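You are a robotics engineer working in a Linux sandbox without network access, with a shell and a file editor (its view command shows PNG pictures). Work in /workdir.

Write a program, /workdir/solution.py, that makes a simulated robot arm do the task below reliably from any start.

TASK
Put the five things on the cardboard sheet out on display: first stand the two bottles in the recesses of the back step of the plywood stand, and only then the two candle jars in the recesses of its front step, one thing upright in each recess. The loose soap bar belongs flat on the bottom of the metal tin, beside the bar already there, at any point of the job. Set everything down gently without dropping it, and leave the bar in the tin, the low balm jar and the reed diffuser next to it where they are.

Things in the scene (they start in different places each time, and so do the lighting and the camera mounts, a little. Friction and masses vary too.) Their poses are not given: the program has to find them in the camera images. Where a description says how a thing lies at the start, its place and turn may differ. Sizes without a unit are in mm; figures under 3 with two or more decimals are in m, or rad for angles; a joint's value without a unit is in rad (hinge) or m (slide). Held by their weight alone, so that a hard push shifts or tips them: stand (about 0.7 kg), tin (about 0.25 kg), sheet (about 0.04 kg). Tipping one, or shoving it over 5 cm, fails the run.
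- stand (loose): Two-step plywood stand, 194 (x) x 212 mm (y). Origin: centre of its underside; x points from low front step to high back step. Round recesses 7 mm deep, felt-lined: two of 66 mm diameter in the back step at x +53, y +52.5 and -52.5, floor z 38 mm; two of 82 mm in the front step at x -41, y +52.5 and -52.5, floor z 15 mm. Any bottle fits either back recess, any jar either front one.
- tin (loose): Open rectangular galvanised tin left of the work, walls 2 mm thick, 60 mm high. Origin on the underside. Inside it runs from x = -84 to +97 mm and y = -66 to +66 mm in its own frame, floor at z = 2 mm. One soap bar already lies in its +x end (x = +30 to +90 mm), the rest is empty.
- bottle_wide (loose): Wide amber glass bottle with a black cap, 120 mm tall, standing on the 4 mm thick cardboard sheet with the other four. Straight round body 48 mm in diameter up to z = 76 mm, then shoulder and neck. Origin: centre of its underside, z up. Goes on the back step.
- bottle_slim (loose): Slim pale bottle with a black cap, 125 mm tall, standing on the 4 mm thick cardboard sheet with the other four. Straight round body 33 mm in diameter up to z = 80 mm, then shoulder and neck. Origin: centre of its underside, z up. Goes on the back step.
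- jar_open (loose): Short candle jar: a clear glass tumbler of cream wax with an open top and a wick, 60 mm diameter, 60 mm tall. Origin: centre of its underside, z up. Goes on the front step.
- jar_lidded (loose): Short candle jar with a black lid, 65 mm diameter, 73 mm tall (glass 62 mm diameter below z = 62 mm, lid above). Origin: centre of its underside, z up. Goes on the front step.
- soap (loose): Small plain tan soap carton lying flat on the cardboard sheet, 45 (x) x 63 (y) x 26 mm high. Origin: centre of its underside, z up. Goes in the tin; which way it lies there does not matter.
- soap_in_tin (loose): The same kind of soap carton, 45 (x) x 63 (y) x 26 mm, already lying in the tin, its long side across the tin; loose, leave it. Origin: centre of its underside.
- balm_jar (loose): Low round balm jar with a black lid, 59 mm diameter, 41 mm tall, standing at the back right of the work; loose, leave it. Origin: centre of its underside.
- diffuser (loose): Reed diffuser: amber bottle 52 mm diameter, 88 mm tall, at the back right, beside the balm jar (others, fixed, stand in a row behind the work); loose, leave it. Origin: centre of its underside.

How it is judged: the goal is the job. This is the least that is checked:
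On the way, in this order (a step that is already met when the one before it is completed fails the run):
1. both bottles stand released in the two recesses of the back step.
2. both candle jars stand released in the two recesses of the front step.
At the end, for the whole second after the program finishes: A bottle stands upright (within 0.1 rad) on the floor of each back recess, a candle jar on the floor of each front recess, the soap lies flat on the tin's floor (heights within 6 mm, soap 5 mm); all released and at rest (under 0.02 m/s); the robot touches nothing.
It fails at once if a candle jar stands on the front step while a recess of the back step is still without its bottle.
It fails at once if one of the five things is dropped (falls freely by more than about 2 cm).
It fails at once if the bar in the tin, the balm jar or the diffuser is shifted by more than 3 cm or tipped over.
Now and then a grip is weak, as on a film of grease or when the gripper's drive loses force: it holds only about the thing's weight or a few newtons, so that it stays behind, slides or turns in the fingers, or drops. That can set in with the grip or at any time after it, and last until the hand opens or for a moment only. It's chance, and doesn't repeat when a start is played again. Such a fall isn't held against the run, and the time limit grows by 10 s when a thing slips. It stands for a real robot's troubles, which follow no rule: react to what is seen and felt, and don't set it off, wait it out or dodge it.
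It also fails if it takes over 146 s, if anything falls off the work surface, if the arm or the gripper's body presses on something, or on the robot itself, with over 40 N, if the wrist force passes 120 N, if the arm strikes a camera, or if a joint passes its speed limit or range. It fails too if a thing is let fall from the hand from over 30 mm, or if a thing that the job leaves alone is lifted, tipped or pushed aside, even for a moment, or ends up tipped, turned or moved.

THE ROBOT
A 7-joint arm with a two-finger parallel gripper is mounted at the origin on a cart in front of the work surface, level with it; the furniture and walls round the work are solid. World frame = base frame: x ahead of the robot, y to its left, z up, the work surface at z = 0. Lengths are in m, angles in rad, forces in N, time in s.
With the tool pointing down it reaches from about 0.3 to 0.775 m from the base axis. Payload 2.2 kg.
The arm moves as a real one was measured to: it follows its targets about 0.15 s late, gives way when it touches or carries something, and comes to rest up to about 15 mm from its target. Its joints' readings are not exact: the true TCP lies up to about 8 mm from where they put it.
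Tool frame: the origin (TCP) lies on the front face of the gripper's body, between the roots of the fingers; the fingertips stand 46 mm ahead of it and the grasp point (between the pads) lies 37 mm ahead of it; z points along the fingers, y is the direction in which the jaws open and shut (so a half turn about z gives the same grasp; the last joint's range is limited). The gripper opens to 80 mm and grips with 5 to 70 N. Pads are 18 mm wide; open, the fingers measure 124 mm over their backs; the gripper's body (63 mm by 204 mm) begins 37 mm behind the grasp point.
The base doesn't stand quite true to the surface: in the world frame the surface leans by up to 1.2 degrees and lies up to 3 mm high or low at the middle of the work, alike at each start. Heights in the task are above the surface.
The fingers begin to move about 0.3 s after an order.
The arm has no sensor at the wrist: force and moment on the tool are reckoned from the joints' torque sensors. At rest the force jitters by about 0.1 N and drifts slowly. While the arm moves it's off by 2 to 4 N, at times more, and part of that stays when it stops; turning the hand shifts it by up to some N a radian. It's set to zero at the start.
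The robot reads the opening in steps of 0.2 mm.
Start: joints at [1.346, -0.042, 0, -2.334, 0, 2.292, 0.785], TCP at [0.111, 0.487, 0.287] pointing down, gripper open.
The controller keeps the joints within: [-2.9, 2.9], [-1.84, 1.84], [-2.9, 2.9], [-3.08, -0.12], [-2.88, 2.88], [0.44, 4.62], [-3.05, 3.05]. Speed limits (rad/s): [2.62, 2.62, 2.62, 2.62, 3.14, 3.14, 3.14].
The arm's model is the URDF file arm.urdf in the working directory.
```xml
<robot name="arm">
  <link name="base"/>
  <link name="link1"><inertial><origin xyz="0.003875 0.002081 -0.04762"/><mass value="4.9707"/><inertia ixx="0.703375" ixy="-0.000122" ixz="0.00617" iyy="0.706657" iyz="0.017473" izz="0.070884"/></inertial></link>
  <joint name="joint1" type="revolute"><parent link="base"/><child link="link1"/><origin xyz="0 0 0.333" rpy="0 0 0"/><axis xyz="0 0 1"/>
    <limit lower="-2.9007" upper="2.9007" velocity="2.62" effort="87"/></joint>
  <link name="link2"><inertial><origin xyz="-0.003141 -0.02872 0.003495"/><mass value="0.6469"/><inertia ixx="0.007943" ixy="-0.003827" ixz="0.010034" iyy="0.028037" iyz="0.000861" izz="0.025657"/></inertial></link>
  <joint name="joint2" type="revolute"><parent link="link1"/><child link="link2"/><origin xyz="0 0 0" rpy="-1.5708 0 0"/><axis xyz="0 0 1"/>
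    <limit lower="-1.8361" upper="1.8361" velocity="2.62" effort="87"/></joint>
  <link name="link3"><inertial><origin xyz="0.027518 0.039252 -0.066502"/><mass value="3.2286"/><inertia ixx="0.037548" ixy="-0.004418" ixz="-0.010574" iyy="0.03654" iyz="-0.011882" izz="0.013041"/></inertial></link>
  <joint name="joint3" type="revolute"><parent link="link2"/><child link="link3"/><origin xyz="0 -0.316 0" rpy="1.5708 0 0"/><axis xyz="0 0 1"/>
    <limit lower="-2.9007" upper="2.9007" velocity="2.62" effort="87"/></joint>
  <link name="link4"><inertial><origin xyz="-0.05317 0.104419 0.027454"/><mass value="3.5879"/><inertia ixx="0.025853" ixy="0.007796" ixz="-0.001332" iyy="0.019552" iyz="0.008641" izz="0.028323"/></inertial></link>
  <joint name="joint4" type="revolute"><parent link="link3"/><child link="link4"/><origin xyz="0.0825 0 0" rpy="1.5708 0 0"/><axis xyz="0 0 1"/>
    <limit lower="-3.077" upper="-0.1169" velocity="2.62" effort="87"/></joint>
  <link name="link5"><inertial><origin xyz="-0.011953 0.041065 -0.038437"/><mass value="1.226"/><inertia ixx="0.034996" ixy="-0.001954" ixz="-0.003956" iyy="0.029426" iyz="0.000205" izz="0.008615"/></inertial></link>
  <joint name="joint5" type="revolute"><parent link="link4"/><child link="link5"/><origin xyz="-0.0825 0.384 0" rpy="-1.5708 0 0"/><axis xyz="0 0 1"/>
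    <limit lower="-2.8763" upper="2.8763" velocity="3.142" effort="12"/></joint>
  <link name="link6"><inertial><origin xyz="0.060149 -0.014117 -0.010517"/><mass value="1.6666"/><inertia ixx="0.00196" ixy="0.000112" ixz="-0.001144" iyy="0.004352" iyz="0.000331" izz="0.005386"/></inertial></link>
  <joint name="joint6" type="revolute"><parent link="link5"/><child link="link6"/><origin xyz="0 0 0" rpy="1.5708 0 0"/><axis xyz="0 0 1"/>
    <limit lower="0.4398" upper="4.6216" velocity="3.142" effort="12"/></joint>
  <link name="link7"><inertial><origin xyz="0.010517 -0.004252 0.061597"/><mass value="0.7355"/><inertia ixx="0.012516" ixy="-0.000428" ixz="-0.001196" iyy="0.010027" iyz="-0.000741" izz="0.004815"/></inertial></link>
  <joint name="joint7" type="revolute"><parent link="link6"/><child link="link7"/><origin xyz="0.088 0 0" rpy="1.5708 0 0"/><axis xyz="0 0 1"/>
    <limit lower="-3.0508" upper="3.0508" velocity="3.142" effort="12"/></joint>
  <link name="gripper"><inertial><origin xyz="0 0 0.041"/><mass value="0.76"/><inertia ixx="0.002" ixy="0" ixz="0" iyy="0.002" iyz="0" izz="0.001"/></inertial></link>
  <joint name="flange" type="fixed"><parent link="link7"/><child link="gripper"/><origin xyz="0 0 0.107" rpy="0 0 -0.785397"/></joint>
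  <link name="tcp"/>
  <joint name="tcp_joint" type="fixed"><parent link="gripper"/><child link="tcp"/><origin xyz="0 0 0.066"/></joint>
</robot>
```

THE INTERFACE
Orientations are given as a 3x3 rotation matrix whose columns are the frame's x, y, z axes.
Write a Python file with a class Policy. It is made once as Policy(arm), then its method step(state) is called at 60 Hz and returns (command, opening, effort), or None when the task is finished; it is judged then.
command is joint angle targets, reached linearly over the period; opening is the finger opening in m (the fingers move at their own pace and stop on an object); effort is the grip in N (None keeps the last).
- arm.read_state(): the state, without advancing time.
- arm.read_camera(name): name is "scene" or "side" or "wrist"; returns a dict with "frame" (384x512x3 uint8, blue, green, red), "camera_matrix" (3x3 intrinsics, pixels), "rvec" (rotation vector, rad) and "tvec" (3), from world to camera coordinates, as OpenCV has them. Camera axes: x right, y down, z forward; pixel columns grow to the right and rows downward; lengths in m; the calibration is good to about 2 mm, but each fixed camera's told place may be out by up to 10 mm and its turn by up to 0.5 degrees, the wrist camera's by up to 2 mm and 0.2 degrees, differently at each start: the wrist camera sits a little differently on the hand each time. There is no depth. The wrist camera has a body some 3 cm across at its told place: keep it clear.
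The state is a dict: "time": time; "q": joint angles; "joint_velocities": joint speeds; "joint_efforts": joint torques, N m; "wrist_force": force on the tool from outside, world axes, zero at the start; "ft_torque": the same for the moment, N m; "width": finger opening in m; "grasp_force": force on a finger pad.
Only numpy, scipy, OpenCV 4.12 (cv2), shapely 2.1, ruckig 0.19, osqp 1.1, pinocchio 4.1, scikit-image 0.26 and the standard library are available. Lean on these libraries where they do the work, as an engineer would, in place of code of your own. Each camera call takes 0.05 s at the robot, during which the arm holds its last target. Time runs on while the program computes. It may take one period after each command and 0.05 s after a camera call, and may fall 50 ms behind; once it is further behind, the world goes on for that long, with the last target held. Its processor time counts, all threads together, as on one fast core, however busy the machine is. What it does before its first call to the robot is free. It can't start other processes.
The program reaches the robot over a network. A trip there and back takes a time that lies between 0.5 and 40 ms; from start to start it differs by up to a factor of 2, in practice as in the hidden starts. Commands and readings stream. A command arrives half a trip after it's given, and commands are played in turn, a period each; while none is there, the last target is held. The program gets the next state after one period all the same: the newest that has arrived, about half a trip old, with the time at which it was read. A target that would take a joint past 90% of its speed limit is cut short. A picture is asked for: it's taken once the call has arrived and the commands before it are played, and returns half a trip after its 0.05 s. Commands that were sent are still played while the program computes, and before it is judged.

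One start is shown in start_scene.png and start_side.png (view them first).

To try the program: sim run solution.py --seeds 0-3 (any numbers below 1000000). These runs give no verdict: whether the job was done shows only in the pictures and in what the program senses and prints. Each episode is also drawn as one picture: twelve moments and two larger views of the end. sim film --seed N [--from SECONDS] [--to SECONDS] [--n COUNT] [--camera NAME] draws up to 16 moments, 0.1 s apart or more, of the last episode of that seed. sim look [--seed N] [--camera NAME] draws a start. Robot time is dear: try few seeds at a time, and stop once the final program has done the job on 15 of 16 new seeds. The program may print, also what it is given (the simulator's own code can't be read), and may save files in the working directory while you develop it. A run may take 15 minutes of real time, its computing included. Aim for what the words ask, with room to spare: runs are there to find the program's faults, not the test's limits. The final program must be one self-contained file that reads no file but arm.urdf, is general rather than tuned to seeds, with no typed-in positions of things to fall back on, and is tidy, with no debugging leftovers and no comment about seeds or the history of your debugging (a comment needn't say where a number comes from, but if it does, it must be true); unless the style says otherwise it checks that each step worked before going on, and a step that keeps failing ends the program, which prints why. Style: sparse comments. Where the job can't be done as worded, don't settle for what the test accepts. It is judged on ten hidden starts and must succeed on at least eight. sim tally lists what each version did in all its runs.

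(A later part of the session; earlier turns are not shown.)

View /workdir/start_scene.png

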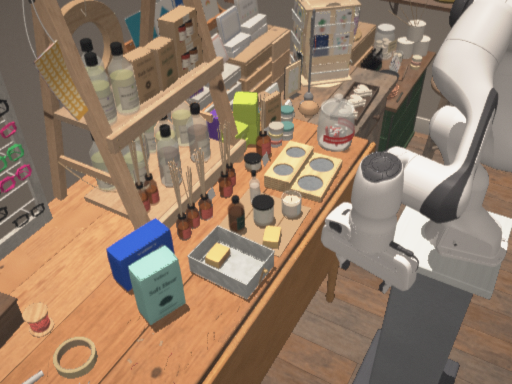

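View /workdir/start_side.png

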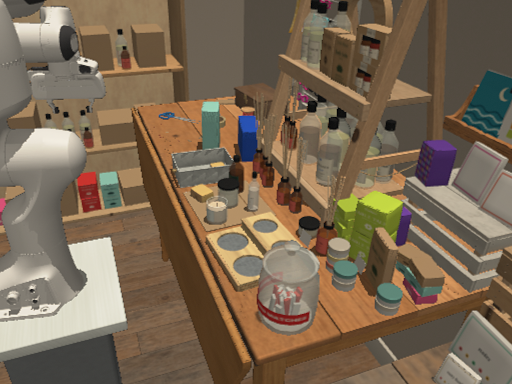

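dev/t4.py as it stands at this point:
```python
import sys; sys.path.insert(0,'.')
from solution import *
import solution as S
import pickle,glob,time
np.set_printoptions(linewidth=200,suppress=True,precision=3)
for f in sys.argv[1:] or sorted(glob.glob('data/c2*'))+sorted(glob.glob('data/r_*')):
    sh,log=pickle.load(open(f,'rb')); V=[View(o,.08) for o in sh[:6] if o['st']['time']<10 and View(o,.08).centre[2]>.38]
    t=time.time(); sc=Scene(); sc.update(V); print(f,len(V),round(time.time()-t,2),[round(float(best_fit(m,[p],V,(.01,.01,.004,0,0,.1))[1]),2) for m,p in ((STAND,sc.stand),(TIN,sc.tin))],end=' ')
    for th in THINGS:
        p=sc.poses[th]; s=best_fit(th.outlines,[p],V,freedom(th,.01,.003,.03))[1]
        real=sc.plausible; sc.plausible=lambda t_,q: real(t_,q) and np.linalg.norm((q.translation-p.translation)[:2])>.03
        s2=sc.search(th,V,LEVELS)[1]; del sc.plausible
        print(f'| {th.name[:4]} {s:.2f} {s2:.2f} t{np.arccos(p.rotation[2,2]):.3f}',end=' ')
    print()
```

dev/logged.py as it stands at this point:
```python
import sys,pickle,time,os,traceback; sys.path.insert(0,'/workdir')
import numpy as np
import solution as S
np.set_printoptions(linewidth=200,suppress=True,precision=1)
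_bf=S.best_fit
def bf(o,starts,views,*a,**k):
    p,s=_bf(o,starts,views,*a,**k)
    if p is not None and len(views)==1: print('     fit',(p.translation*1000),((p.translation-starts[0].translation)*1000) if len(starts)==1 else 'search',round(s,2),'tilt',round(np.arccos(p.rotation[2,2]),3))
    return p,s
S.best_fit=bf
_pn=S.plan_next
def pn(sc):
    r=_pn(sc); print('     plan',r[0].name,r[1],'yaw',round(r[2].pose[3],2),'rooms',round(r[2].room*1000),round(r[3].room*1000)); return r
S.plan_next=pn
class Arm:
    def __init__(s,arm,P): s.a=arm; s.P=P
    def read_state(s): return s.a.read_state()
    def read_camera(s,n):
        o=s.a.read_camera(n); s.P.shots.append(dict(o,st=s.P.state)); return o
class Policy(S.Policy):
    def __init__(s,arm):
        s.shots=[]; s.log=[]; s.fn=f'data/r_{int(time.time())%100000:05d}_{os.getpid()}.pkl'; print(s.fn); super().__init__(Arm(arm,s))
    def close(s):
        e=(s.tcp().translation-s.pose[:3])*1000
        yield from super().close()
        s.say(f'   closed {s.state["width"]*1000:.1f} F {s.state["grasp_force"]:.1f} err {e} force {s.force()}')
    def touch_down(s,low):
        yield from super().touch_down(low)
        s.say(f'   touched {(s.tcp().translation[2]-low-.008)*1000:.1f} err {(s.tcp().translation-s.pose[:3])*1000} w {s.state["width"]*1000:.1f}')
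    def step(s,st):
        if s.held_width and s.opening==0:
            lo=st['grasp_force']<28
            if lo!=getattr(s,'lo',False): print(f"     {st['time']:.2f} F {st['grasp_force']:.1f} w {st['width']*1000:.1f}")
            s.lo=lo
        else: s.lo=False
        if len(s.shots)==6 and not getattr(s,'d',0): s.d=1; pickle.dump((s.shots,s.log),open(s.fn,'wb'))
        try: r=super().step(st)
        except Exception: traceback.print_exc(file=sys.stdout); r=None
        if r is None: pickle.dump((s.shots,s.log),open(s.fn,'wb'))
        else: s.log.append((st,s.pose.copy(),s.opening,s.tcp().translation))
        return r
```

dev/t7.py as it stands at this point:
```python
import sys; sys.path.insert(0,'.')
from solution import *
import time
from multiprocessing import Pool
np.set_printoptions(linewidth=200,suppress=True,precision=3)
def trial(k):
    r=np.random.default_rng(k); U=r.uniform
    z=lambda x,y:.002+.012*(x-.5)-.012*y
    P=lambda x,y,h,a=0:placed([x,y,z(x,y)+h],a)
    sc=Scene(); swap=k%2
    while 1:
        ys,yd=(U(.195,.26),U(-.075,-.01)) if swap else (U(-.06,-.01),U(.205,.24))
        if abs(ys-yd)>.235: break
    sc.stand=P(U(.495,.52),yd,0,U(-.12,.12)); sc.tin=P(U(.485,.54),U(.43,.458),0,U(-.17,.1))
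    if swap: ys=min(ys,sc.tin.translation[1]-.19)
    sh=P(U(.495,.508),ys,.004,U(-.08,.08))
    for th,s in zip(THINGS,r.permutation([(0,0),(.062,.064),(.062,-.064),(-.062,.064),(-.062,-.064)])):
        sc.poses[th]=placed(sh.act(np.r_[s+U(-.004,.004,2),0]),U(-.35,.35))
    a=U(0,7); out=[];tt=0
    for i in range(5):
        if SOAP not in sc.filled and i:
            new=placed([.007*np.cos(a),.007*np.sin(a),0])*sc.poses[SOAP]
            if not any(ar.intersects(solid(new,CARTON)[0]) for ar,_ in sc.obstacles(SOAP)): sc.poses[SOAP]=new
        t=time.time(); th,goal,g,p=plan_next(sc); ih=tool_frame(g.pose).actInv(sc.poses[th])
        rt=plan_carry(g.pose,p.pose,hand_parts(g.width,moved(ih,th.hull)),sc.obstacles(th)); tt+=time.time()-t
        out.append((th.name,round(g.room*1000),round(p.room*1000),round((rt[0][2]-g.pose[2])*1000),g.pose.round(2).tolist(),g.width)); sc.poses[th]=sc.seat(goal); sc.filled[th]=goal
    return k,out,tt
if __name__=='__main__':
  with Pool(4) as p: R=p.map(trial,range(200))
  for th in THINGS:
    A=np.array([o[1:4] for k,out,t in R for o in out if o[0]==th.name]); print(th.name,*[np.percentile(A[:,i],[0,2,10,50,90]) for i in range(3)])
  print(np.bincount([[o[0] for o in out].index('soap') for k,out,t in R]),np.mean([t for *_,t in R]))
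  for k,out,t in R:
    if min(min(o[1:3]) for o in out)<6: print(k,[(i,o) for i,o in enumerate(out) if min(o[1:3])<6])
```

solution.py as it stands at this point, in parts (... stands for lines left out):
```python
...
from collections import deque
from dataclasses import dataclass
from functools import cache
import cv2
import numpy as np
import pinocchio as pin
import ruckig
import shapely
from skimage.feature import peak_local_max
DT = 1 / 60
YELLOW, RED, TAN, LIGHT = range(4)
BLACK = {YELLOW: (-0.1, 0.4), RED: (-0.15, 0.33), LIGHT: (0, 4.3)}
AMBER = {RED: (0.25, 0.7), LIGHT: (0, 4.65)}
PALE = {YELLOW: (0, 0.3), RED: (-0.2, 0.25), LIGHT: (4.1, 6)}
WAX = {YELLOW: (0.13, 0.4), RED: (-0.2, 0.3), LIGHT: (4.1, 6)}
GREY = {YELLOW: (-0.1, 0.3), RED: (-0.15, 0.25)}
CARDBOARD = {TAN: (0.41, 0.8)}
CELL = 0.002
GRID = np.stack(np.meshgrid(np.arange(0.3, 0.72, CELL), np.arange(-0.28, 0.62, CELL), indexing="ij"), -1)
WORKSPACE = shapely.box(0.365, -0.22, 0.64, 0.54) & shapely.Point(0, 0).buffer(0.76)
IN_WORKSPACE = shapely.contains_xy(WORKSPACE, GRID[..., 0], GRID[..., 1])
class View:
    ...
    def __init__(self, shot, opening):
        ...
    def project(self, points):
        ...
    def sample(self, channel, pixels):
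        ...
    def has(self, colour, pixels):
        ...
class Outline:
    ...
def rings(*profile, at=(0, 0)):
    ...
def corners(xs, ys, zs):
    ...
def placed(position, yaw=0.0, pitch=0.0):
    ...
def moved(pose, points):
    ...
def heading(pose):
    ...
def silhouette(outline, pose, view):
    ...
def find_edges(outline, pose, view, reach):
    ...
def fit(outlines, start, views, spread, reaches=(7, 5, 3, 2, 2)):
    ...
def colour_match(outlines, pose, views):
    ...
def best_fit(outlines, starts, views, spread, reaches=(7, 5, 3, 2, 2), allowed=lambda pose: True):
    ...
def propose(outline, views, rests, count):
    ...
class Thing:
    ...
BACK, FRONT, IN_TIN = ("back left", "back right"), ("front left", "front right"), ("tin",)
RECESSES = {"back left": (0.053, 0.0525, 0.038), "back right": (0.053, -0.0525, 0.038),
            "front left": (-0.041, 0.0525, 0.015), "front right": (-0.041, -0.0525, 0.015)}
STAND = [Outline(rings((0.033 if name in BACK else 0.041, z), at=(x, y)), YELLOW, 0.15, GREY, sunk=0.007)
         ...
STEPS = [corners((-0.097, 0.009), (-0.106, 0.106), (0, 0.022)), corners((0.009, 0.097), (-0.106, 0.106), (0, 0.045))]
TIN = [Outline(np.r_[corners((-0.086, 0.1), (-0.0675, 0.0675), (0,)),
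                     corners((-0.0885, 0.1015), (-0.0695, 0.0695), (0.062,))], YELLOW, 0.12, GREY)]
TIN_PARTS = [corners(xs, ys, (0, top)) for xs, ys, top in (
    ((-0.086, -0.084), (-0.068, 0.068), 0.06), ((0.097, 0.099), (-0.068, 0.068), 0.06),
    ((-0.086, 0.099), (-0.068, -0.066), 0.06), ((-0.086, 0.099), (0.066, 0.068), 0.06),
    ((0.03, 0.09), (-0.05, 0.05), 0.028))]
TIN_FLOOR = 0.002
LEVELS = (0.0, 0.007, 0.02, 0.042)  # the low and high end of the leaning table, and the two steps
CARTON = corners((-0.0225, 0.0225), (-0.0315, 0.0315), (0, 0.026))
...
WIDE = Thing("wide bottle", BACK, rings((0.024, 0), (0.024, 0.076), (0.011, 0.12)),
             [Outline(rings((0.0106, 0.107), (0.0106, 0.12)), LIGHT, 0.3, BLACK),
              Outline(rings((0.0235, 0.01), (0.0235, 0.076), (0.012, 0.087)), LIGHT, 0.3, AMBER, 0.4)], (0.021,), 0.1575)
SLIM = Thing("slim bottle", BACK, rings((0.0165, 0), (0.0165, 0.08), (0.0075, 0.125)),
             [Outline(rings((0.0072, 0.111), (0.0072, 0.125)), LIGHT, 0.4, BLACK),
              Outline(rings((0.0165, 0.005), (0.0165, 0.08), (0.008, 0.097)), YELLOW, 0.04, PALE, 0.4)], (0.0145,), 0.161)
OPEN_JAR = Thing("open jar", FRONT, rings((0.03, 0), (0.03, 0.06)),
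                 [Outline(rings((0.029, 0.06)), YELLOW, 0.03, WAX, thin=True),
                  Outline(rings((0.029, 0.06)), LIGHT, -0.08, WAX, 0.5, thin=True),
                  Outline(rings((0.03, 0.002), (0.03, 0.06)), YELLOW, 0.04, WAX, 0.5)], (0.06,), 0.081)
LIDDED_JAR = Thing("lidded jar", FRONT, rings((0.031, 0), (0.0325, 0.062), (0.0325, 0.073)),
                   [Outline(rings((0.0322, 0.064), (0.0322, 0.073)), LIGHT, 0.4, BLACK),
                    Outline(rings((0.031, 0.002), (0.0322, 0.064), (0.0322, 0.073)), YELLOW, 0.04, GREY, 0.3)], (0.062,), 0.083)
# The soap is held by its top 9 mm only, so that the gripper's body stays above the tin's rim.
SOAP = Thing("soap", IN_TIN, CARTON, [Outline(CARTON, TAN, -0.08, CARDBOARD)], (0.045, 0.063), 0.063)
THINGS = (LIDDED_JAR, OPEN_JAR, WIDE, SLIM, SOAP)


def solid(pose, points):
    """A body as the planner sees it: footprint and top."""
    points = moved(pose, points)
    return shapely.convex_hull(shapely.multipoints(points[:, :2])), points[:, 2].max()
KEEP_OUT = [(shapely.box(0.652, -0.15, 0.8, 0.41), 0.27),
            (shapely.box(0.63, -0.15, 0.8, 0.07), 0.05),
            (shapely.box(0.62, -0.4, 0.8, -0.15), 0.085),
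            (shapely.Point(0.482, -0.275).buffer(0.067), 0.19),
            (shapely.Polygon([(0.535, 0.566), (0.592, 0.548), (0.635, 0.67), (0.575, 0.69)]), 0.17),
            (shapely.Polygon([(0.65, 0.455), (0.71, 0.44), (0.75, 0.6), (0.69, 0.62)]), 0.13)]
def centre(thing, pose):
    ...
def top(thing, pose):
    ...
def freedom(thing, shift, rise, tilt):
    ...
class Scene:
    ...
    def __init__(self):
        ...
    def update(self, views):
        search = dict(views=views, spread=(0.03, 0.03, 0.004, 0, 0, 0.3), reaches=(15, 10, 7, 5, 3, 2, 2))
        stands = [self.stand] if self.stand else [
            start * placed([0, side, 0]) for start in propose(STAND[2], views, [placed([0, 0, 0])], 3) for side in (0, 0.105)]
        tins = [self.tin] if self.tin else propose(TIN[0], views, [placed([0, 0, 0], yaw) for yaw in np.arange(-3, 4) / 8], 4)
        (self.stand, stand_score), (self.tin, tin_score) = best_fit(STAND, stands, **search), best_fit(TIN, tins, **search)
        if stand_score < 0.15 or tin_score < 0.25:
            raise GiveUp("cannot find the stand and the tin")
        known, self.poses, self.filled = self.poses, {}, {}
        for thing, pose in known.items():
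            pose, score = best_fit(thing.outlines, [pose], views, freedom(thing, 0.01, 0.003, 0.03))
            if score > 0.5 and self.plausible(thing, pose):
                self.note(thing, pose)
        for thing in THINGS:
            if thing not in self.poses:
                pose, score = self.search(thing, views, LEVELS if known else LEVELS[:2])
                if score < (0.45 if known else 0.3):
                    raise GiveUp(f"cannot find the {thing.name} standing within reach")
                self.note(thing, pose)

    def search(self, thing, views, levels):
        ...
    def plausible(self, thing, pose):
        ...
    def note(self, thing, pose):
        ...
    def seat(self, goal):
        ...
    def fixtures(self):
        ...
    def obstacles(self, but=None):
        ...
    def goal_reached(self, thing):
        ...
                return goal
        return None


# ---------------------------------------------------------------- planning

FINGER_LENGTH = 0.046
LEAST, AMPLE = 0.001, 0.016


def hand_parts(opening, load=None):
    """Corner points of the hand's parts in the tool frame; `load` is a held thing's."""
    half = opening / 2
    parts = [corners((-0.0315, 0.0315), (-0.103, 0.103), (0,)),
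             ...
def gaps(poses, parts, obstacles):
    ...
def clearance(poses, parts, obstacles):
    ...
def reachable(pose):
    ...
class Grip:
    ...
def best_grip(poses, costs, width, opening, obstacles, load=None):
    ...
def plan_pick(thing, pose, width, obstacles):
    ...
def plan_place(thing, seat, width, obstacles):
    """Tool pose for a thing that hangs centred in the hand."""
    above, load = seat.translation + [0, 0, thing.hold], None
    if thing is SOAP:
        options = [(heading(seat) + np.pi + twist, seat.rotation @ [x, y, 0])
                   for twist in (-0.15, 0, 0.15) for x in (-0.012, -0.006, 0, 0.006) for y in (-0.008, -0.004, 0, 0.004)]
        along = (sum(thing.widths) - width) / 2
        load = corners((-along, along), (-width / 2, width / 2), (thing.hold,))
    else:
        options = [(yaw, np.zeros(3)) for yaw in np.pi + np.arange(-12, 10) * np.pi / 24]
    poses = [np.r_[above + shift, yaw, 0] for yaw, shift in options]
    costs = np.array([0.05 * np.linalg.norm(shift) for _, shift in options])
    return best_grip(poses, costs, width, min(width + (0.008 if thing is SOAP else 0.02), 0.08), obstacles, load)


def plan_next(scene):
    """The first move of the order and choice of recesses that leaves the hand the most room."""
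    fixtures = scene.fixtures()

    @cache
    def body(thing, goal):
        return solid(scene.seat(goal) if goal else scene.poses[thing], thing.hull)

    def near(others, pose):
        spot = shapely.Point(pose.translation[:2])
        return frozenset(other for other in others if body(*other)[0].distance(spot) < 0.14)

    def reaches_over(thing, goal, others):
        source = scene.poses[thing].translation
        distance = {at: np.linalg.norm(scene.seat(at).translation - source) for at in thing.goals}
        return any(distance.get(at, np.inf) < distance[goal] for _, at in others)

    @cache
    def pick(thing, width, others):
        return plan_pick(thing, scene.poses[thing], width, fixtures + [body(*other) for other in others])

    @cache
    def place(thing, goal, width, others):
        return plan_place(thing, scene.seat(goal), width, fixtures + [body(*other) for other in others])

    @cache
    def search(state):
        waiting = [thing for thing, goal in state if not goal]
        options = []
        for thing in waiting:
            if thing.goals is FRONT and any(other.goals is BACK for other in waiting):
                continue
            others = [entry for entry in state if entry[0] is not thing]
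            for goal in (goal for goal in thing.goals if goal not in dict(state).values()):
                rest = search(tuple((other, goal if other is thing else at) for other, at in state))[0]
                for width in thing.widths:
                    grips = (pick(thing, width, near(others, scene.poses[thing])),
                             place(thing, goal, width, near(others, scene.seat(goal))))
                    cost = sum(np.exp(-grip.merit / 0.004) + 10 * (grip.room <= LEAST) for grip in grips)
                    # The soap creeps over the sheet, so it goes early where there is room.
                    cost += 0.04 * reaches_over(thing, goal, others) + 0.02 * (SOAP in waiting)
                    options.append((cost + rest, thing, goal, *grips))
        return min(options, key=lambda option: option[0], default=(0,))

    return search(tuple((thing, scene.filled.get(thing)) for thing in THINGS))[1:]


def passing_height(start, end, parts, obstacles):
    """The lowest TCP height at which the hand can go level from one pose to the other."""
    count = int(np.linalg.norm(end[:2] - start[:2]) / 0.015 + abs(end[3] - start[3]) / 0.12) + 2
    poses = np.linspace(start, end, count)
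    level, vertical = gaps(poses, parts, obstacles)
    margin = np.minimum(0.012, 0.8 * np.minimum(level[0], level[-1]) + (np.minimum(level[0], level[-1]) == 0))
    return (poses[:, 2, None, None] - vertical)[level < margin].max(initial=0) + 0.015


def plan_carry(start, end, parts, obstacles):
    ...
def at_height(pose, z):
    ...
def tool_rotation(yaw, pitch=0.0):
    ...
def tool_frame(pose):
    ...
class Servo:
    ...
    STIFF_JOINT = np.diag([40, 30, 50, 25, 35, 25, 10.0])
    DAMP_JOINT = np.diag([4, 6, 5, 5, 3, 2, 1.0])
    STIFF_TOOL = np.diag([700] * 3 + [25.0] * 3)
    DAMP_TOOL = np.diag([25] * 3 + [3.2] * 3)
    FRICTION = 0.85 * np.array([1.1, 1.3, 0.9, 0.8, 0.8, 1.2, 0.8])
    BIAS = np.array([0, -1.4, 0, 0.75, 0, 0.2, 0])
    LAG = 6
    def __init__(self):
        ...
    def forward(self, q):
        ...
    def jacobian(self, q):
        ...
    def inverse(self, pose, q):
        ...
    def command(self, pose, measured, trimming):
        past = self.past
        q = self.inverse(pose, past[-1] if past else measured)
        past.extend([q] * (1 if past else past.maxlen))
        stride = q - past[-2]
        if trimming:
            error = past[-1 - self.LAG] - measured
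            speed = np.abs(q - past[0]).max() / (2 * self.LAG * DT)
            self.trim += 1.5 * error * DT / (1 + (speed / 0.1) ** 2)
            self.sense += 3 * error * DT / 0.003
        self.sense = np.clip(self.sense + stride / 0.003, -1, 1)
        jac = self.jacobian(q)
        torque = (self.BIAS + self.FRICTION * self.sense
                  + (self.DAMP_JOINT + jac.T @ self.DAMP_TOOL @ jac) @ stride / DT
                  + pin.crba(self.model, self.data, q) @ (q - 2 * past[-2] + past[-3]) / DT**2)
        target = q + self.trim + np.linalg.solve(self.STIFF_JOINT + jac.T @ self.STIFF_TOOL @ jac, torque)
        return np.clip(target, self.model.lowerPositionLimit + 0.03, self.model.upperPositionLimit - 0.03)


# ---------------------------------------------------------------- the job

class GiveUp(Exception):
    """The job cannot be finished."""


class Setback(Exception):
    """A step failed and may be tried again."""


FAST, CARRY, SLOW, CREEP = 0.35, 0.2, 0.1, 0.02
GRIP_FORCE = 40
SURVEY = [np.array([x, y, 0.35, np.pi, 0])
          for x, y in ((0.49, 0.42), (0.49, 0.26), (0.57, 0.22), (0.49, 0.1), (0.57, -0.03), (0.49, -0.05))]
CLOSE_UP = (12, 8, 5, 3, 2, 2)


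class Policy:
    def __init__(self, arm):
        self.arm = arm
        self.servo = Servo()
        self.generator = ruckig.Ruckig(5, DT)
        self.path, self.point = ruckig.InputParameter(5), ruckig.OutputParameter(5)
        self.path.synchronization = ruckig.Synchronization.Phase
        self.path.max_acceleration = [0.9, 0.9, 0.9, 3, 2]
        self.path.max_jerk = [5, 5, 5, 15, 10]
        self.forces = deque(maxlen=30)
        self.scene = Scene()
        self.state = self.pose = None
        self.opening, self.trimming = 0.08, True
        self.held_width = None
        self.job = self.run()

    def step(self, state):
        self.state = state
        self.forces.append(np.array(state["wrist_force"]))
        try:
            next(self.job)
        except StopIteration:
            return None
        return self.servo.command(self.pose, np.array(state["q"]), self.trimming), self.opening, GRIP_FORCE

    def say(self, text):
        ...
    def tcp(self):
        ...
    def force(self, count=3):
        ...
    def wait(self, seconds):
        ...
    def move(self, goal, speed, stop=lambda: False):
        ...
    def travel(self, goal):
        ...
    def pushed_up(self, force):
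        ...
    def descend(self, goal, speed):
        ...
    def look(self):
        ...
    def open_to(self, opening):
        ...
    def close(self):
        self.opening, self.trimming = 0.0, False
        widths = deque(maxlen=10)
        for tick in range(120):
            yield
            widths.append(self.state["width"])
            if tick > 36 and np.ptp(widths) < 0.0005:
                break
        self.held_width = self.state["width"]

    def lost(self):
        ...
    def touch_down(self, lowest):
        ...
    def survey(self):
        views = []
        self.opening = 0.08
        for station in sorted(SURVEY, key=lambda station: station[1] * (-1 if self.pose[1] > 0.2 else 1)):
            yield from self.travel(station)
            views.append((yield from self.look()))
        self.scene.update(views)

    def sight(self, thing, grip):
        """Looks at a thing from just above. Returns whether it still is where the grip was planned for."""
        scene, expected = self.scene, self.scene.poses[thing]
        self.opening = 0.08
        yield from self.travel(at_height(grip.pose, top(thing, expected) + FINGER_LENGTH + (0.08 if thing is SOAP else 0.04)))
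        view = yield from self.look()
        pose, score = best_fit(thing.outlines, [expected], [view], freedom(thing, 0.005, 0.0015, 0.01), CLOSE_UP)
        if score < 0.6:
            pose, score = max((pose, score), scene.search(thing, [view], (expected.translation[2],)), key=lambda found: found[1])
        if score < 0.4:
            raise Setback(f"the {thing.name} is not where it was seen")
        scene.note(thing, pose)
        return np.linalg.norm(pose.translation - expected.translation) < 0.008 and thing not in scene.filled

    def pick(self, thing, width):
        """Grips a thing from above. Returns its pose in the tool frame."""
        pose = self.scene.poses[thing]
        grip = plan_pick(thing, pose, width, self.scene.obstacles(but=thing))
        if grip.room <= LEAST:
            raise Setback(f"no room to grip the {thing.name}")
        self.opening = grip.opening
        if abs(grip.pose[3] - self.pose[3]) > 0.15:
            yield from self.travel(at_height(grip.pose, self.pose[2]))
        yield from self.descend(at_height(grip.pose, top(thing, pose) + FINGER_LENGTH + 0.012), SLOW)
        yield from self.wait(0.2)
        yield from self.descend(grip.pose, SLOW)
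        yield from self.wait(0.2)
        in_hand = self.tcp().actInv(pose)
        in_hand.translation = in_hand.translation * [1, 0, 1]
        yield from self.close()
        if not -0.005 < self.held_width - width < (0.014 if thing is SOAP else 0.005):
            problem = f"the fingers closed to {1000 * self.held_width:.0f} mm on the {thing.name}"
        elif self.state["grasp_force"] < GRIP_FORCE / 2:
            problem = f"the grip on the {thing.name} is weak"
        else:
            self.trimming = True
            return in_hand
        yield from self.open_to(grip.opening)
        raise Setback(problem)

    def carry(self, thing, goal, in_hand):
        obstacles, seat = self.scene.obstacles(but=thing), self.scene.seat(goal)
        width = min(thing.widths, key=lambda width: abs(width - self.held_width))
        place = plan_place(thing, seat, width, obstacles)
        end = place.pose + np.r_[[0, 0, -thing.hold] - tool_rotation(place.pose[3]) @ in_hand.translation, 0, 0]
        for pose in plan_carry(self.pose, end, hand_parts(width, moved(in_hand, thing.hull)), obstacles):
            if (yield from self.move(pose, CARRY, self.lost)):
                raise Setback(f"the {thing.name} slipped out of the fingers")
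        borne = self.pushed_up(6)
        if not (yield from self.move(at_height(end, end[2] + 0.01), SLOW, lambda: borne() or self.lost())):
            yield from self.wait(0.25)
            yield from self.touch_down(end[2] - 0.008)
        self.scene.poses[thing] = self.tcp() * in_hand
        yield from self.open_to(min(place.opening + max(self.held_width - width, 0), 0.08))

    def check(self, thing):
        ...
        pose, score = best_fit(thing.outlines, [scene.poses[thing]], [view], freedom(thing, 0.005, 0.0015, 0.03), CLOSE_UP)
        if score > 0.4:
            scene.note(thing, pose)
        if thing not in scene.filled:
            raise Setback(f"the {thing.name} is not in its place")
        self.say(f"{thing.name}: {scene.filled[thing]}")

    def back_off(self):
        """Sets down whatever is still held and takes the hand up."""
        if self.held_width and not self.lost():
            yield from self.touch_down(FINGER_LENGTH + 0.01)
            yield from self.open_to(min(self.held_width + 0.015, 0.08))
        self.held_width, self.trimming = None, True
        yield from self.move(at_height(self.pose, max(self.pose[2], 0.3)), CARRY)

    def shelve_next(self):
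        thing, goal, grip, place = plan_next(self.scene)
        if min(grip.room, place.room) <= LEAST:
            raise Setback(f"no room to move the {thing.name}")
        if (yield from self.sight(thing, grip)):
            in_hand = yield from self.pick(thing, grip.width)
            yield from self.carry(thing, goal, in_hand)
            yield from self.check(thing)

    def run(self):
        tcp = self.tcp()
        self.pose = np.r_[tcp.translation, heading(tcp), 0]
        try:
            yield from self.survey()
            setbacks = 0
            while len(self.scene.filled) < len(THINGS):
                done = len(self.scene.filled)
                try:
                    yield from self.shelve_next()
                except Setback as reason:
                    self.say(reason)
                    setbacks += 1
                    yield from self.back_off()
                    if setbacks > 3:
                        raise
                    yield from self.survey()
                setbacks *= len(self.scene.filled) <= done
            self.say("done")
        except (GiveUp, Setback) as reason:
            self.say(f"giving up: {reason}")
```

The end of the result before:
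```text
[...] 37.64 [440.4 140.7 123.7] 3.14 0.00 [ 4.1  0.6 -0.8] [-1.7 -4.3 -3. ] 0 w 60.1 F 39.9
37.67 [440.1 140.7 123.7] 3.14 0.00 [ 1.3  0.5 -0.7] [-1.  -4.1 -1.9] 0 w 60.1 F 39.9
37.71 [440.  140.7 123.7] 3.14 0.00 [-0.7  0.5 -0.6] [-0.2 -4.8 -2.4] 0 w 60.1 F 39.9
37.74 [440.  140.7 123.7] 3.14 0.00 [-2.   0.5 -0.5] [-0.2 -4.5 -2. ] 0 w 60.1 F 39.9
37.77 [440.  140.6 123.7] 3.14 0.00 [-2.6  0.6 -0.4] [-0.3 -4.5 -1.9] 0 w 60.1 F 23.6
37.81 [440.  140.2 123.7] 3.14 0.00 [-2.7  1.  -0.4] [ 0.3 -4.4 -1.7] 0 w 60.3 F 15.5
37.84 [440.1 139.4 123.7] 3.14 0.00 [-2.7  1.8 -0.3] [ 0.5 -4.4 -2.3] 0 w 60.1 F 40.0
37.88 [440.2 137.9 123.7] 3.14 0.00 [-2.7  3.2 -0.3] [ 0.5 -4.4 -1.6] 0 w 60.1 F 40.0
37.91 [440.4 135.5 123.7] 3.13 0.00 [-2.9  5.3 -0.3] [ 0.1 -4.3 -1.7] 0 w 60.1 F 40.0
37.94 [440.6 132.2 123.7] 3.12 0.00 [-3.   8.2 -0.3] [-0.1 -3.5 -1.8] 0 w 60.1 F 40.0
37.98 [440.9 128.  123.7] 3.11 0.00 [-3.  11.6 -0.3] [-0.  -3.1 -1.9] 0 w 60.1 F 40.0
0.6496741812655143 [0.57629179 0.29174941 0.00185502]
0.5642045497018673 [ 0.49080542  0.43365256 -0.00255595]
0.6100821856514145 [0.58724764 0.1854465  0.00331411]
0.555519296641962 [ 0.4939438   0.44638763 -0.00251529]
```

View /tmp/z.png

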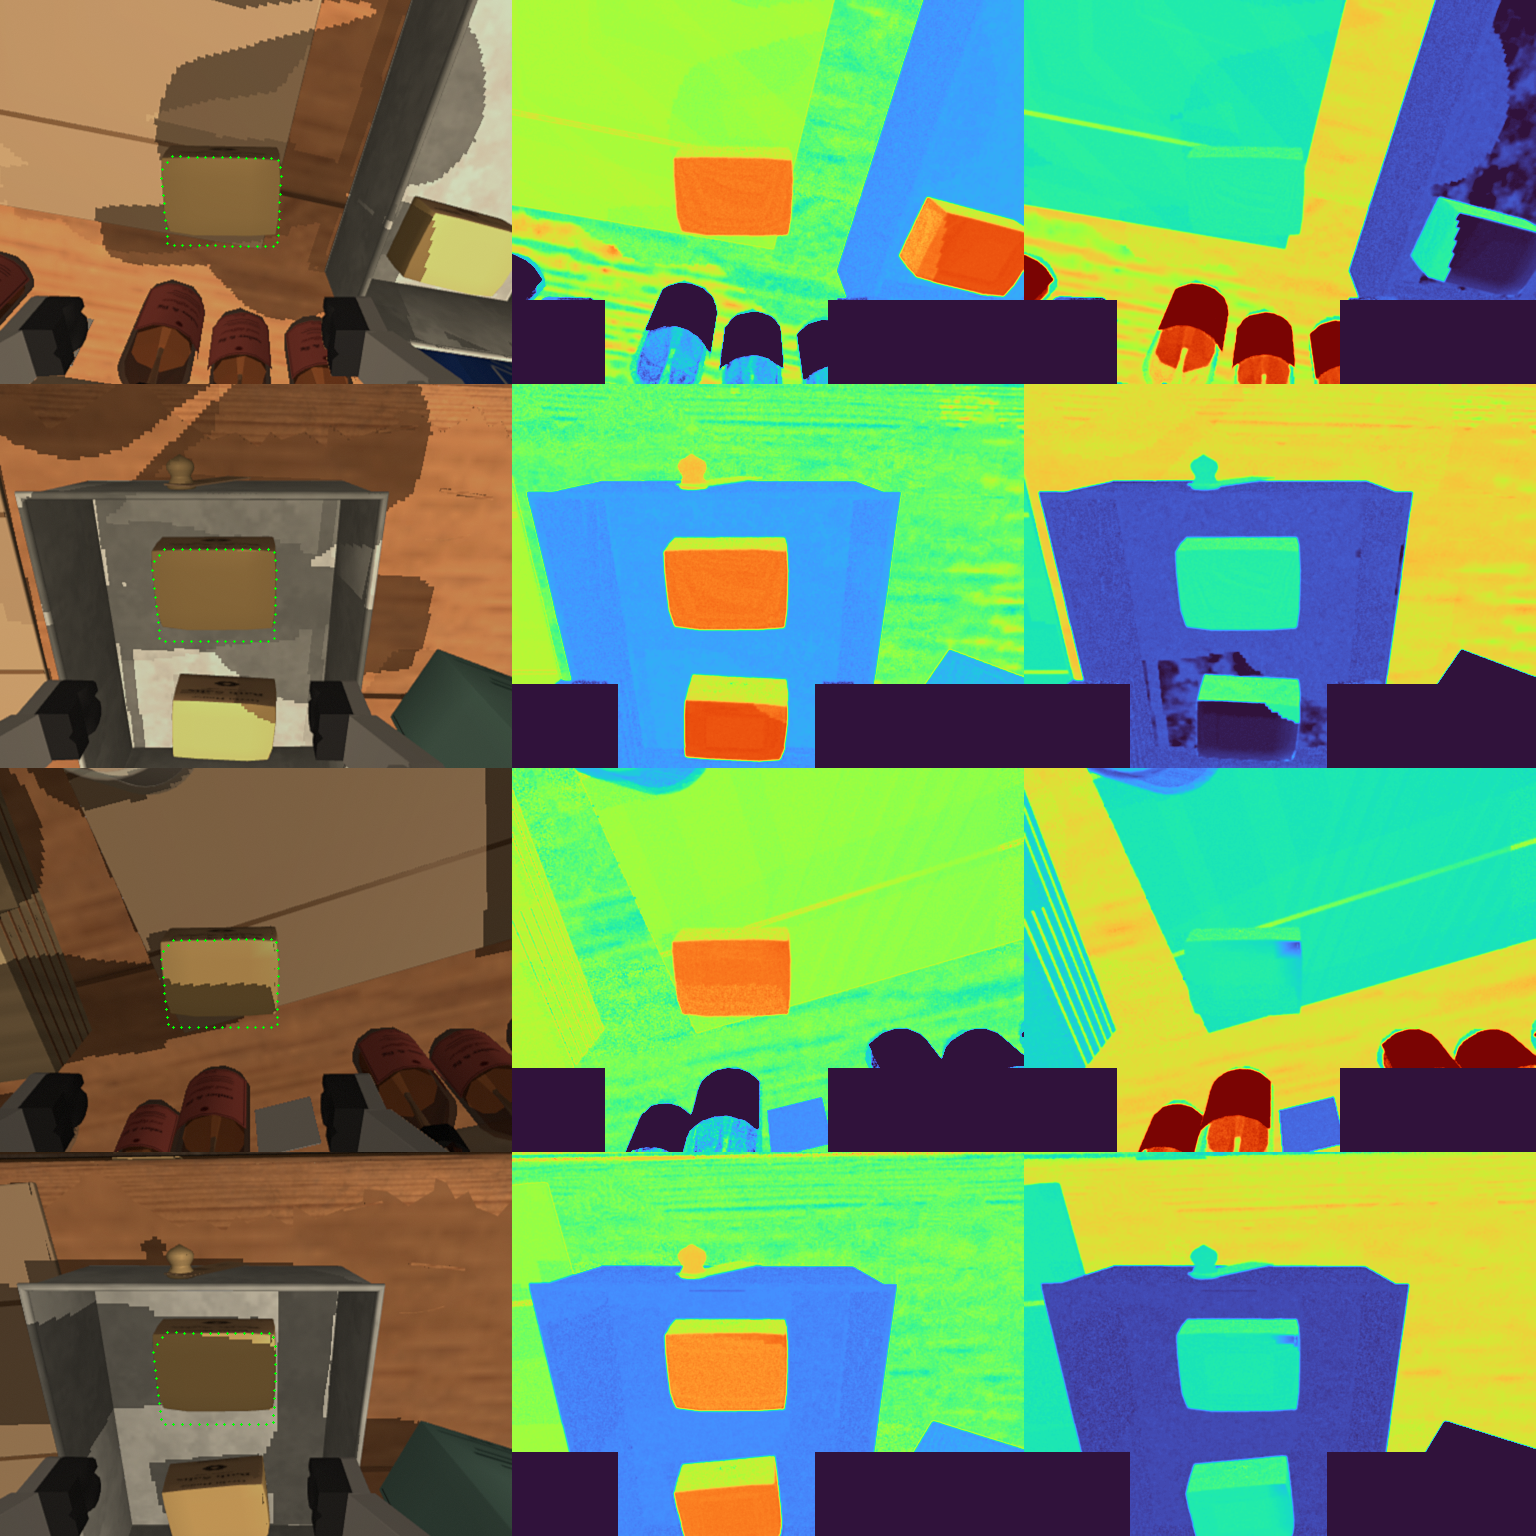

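```bash
cd /workdir; python3 - <<'E'
s=open('solution.py').read()
def rep(a,b):
    global s
    assert s.count(a)==1,(a,s.count(a)); s=s.replace(a,b)
def cut(a,b,new):
    global s
    i=s.index(a); j=s.index(b,i) if b else len(s); s=s[:i]+new+s[j:]
rep('''SOAP = Thing("soap", IN_TIN, CARTON, [Outline(CARTON, TAN, -0.08, CARDBOARD)], (0.045, 0.063), 0.063)''',
'''SOAP = Thing("soap", IN_TIN, CARTON,
             [Outline(CARTON[1::2], TAN, -0.08, CARDBOARD), Outline(CARTON, TAN, -0.08, CARDBOARD, 0.7)], (0.045, 0.063), 0.063)''')
rep('''        known, self.poses, self.filled = self.poses, {}, {}
        for thing, pose in known.items():
            pose, score = best_fit(thing.outlines, [pose], views, freedom(thing, 0.01, 0.003, 0.03))
            if score > 0.5 and self.plausible(thing, pose):
                self.note(thing, pose)
''','''        known, filled, self.poses, self.filled = self.poses, self.filled, {}, {}
        for thing, before in known.items():
            pose, score = best_fit(thing.outlines, [before], views, freedom(thing, 0.01, 0.003, 0.03))
            if thing in filled and score > 0.3 and np.linalg.norm(centre(thing, pose) - centre(thing, before)) < 0.008:
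                self.poses[thing], self.filled[thing] = before, filled[thing]
            elif score > 0.55 and self.plausible(thing, pose):
                self.note(thing, pose)
''')
rep("    above, load = seat.translation + [0, 0, thing.hold], None\n","    above = seat.translation + [0, 0, thing.hold]\n")
rep('''for yaw in np.pi + np.arange(-12, 10) * np.pi / 24]
''','''for yaw in np.pi + np.arange(-12, 10) * np.pi / 24]
        load = rings((thing.hull[0, 0], thing.hold - 0.015))[::2]
''')
rep('''def plan_next(scene):
    """The first move of the order and choice of recesses that leaves the hand the most room."""''','''def plan_nudge(scene):
    """Start and end of a push with shut fingers that takes a hemmed-in soap to where it can be gripped, or None."""
    pose, obstacles = scene.poses[SOAP], scene.obstacles(but=SOAP)
    middle = centre(SOAP, pose) + [0, 0, SOAP.hold - 0.013]
    options = []
    for side, half in enumerate(SOAP.widths * 2):
        way = pose.rotation @ [np.cos(side * np.pi / 2), np.sin(side * np.pi / 2), 0] * [1, 1, 0]
        for distance in (0.025, 0.05):
            pushed = placed(way * distance) * pose
            footprint = solid(pushed, CARTON)[0]
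            if not WORKSPACE.buffer(-0.02).contains(footprint.centroid) or any(footprint.dwithin(area, 0.003) for area, _ in obstacles):
                continue
            after = max(plan_pick(SOAP, pushed, width, obstacles).room for width in SOAP.widths)
            for yaw in np.pi + np.arange(-8, 5) * np.pi / 12:
                reach = half / 2 + np.abs(way @ tool_rotation(yaw)) @ [0.01, 0.012, 0]
                stroke = [np.r_[middle + way * run, yaw, 0] for run in np.linspace(-reach - 0.005, distance - reach, 4)]
                room = min(clearance(stroke, hand_parts(0), obstacles).min(), after)
                if room > TIGHT and reachable(stroke[0]) and reachable(stroke[-1]):
                    options.append((min(room, AMPLE) - 0.05 * distance - 0.3 * (reach - half / 2), stroke[0], stroke[-1]))
    return max(options, key=lambda option: option[0])[1:] if options else None


def plan_moves(scene):
    """The moves still to make, in the order and to the recesses that leave the hand the most room."""''')
rep("any(footprint.dwithin(area, 0.003) for area, _ in obstacles)","any(footprint.distance(area) < 0.003 for area, _ in obstacles)")
rep("LEAST, AMPLE = 0.001, 0.016","LEAST, TIGHT, AMPLE = 0.001, 0.005, 0.016")
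rep('''                rest = search(tuple((other, goal if other is thing else at) for other, at in state))[0]''',
'''                later_cost, later = search(tuple((other, goal if other is thing else at) for other, at in state))''')
rep("+ 10 * (grip.room <= LEAST) for","+ (10 + len(waiting)) * (grip.room <= LEAST) for")
rep("options.append((cost + rest, thing, goal, *grips))","options.append((cost + later_cost, [(thing, goal, *grips), *later]))")
rep("default=(0,))","default=(0, []))")
rep("for thing in THINGS))[1:]","for thing in THINGS))[1]")
rep(".max(initial=0) + 0.015",".max(initial=0) + 0.017")
rep("GRIP_FORCE = 40","GRIP_FORCE, MOST_FORCE = 40, 70")
rep("        self.held_width = None\n        self.job","        self.held_width, self.effort, self.slack = None, GRIP_FORCE, 0.0\n        self.job")
rep('''        try:
            next(self.job)''','''        slack = self.held_width and state["grasp_force"] < 0.6 * self.effort
        self.slack = self.slack + DT if slack else 0.0
        if slack:
            self.effort = MOST_FORCE
        try:
            next(self.job)''')
rep("self.opening, GRIP_FORCE\n","self.opening, self.effort\n")
rep("        self.opening, self.trimming = 0.0, False\n","        self.opening, self.effort, self.trimming = 0.0, GRIP_FORCE, False\n")
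rep('''        in_hand = self.tcp().actInv(pose)
        in_hand.translation = in_hand.translation * [1, 0, 1]
''','''        in_hand = self.tcp().actInv(pose)
        gripped = in_hand.act(np.array([0, 0, thing.hold - FINGER_LENGTH])) * [1, 0, 1]
        in_hand = pin.SE3(tool_rotation(heading(in_hand)), gripped + [0, 0, thing.hold - FINGER_LENGTH])
''')
cut("    def carry(self","    def back_off",'''    def set_down(self, pose, opening):
        borne = self.pushed_up(6)
        if not (yield from self.move(at_height(pose, pose[2] + 0.01), SLOW, lambda: borne() or self.lost())):
            yield from self.wait(0.25)
            yield from self.touch_down(pose[2] - 0.008)
        yield from self.open_to(min(opening, 0.08))

    def carry(self, thing, goal, in_hand):
        obstacles, start = self.scene.obstacles(but=thing), self.pose
        width = min(thing.widths, key=lambda width: abs(width - self.held_width))
        place = plan_place(thing, self.scene.seat(goal), width, obstacles)
        opening = place.opening + max(self.held_width - width, 0)
        end = place.pose + np.r_[[0, 0, -thing.hold] - tool_rotation(place.pose[3]) @ in_hand.translation, 0, 0]
        parts = hand_parts(opening, moved(in_hand, thing.hull))
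        for pose in plan_carry(start, end, parts, obstacles):
            if (yield from self.move(pose, CARRY, lambda: self.lost() or self.slack > 0.15)) and not self.lost():
                below = at_height(self.pose, start[2])
                unmoved = np.allclose(below, start)
                if self.slack and (unmoved or (start[2] - thing.hold < 0.015 and clearance(below, parts, obstacles)[0] > TIGHT)):
                    yield from self.set_down(below, opening)
                    raise Setback(f"the grip on the {thing.name} gave way, so it was set down")
                yield from self.move(pose, CARRY, self.lost)
            if self.lost():
                raise Setback(f"the {thing.name} slipped out of the fingers")
        yield from self.set_down(end, opening)
        self.scene.poses[thing] = self.tcp() * in_hand

    def check(self, thing, goal):
        scene = self.scene
        felt = scene.poses[thing]
        seated = placed([0, 0, scene.seat(goal).translation[2] - felt.translation[2]]) * felt
        yield from self.move(at_height(self.pose, top(thing, felt) + FINGER_LENGTH + 0.07), CARRY)
        view = yield from self.look()
        pose, score = best_fit(thing.outlines, [felt, seated], [view], freedom(thing, 0.005, 0.0015, 0.03), CLOSE_UP)
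        if score > 0.4:
            scene.note(thing, pose)
        if thing not in scene.filled:
            raise Setback(f"the {thing.name} is not in its place")
        self.say(f"{thing.name}: {scene.filled[thing]}")

    def nudge(self, start, end):
        hover = top(SOAP, self.scene.poses[SOAP]) + FINGER_LENGTH + 0.02
        self.opening = 0.0
        yield from self.travel(at_height(start, hover + 0.06))
        while self.state["width"] > 0.004:
            yield
        yield from self.descend(at_height(start, hover), SLOW)
        yield from self.wait(0.2)
        yield from self.descend(start, SLOW)
        yield from self.move(end, 2 * CREEP)
        yield from self.move(at_height(end + 0.1 * (start - end), hover + 0.06), SLOW)
        self.scene.poses[SOAP] = placed(0.9 * (end - start)[:3]) * self.scene.poses[SOAP]

''')
cut("    def shelve_next","    def run",'''    def shelve_next(self):
        moves = plan_moves(self.scene)
        if any(thing is SOAP and grip.room < TIGHT for thing, _, grip, _ in moves) and (stroke := plan_nudge(self.scene)):
            if (yield from self.sight(SOAP, stroke[0])) and (stroke := plan_nudge(self.scene)):
                self.say("nudging the soap into the open")
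                yield from self.nudge(*stroke)
            return
        thing, goal, grip, place = moves[0]
        if min(grip.room, place.room) <= LEAST:
            raise Setback(f"no room to move the {thing.name}")
        if (yield from self.sight(thing, grip.pose)):
            in_hand = yield from self.pick(thing, grip.width)
            yield from self.carry(thing, goal, in_hand)
            yield from self.check(thing, goal)

''')
rep("def sight(self, thing, grip):","def sight(self, thing, over):")
rep("where the grip was planned for","where it was thought to be")
rep("self.travel(at_height(grip.pose, top(thing, expected)","self.travel(at_height(over, top(thing, expected)")
cut("            setbacks = 0\n","            self.say(\"done\")",'''            tries = 0
            while len(self.scene.filled) < len(THINGS):
                done = len(self.scene.filled)
                try:
                    yield from self.shelve_next()
                except Setback as reason:
                    self.say(reason)
                    yield from self.back_off()
                    yield from self.survey()
                tries = tries + 1 if len(self.scene.filled) <= done else 0
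                if tries == MOST_TRIES:
                    raise GiveUp(f"{MOST_TRIES} tries in a row put nothing in its place")
''')
rep("CLOSE_UP = ","MOST_TRIES = 6\nCLOSE_UP = ")
open('solution.py','w').write(s)
s=open('dev/logged.py').read()
cut("_pn=S.plan_next","class Arm",'''_pn=S.plan_moves
def pn(sc):
    m=_pn(sc); r=m[0]; print('     plan',r[0].name,r[1],'yaw',round(r[2].pose[3],2),'rooms',round(r[2].room*1000),round(r[3].room*1000)); return m
S.plan_moves=pn
_up=S.Scene.update
def up(sc,v):
    try: _up(sc,v)
    finally: print('     stand',sc.stand.translation*1000,'tin',sc.tin.translation*1000,round(S.heading(sc.tin),2),{t.name[:4]:(p.translation*1000).round().tolist() for t,p in sc.poses.items()},list(sc.filled.values()))
S.Scene.update=up
''')
open('dev/logged.py','w').write(s)
s=open('dev/t7.py').read()
rep("U(.195,.26)","U(.195,.268)"); rep("[1]-.19)","[1]-.182)")
rep("t=time.time(); th,goal,g,p=plan_next(sc);","""t=time.time(); mv=plan_moves(sc)
        for _ in range(2):
            if any(a is SOAP and g.room<TIGHT for a,_,g,_ in mv) and (st:=plan_nudge(sc)):
                print(k,i,'nudge',st,round(time.time()-t,2)); sc.poses[SOAP]=placed(.9*(st[1]-st[0])[:3])*sc.poses[SOAP]; mv=plan_moves(sc)
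        th,goal,g,p=mv[0];""")
open('dev/t7.py','w').write(s)
E
python3 dev/t7.py; python3 dev/t4.py data/r_16*; python3 -c "
import sys; sys.path.insert(0,'.')
from solution import *
import pickle
for f,i,p in (('16372_2323',13,(.5764,.2916,.0018)),('16372_2323',14,(.4907,.4336,-.0023)),('16251_2293',13,(.5874,.1854,.003)),('16251_2293',14,(.4939,.4463,-.0024))):
  sh,log=pickle.load(open(f'data/r_{f}.pkl','rb')); v=View(sh[i],sh[i]['st']['width'])
  P,s=best_fit(SOAP.outlines,[placed(p,a) for a in np.arange(-3,4)/5],[v],freedom(SOAP,.005,.0015,.03),CLOSE_UP); print(s,P.translation-p,P.rotation[2])
"
```

```text
135 3 nudge (array([0.588, 0.328, 0.066, 3.403, 0.   ]), array([0.558, 0.325, 0.066, 3.403, 0.   ])) 0.38
179 3 nudge (array([0.535, 0.308, 0.066, 2.88 , 0.   ]), array([0.564, 0.3  , 0.066, 2.88 , 0.   ])) 0.24
lidded jar [ 8. 14. 19. 33. 66.] [13. 14. 16. 18. 18.] [31. 32. 32. 39. 85.]
open jar [ 4.   8.  13.  24.  59.1] [10. 12. 14. 15. 20.] [31. 32. 32. 43. 94.]
wide bottle [ 20.    20.98  27.    37.   115.  ] [19.   20.98 24.   24.   24.  ] [54. 55. 55. 62. 90.]
slim bottle [ 17.    20.98  28.    38.   126.  ] [19. 20. 24. 24. 24.] [54. 55. 55. 61. 90.]
soap [ 0.    3.98 10.   22.5  59.  ] [ 8.  8.  8. 15. 15.] [ 67.  67.  70.  79. 110.]
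[ 0 30 23 97 50] 1.5721535718441009
31 [(2, ('open jar', 4, 14, 94, [0.55, 0.32, 0.08, 3.93, 0.0], 0.06))]
57 [(4, ('open jar', 4, 16, 39, [0.57, 0.31, 0.08, 3.67, 0.0], 0.06))]
85 [(3, ('soap', 4, 8, 70, [0.59, 0.13, 0.07, 3.38, 0.0], 0.063))]
119 [(3, ('soap', 5, 8, 71, [0.56, 0.3, 0.07, 3.3, 0.0], 0.063))]
141 [(4, ('soap', 0, 8, 71, [0.59, 0.32, 0.07, 2.89, 0.0], 0.063))]
150 [(1, ('soap', 3, 8, 77, [0.55, -0.12, 0.07, 3.23, 0.0], 0.063))]
154 [(3, ('soap', 2, 8, 105, [0.58, 0.05, 0.07, 3.13, 0.0], 0.063))]
175 [(3, ('soap', 5, 8, 70, [0.57, 0.31, 0.07, 2.62, 0.0], 0.063))]
179 [(3, ('soap', 4, 8, 71, [0.59, 0.29, 0.07, 2.88, 0.0], 0.063))]
191 [(4, ('soap', 0, 8, 71, [0.58, 0.33, 0.07, 3.39, 0.0], 0.063))]
data/r_16251_2289.pkl 6 3.27 [0.82, 0.86] | lidd 0.82 0.28 t0.011 | open 0.86 0.26 t0.024 | wide 0.83 0.17 t0.037 | slim 0.75 0.30 t0.031 | soap 0.73 0.12 t0.011 
data/r_16251_2293.pkl 6 3.38 [0.79, 0.79] | lidd 0.71 0.13 t0.004 | open 0.74 0.28 t0.011 | wide 0.70 0.21 t0.041 | slim 0.75 0.25 t0.033 | soap 0.64 0.09 t0.021 
data/r_16252_2287.pkl 6 2.67 [0.79, 0.87] | lidd 0.85 0.24 t0.016 | open 0.89 0.43 t0.015 | wide 0.86 0.13 t0.014 | slim 0.80 0.16 t0.040 | soap 0.78 0.36 t0.022 
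data/r_16252_2291.pkl 6 2.61 [0.75, 0.88] | lidd 0.94 0.35 t0.018 | open 0.88 0.27 t0.021 | wide 0.87 0.13 t0.018 | slim 0.87 0.19 t0.041 | soap 0.70 0.13 t0.009 
data/r_16372_2323.pkl 6 3.1 [0.78, 0.85] | lidd 0.81 0.17 t0.016 | open 0.72 0.26 t0.010 | wide 0.69 0.25 t0.027 | slim 0.74 0.25 t0.045 | soap 0.66 0.14 t0.020 
0.44973237954919837 [-5.12750160e-04 -8.48324592e-05 -2.35897723e-04] [0.0036182  0.00207259 0.99999131]
0.6312085551140013 [-0.00696766 -0.00017861 -0.00071197] [ 0.00613668 -0.00345085  0.99997522]
0.43302102230031886 [-0.00025739  0.00016468  0.00021114] [-8.98332900e-04 -1.81660007e-03  9.99997946e-01]
0.40116394172923736 [ 7.98861716e-05  6.05682149e-05 -1.84942644e-04] [-0.00240451  0.00222297  0.99999464]
```

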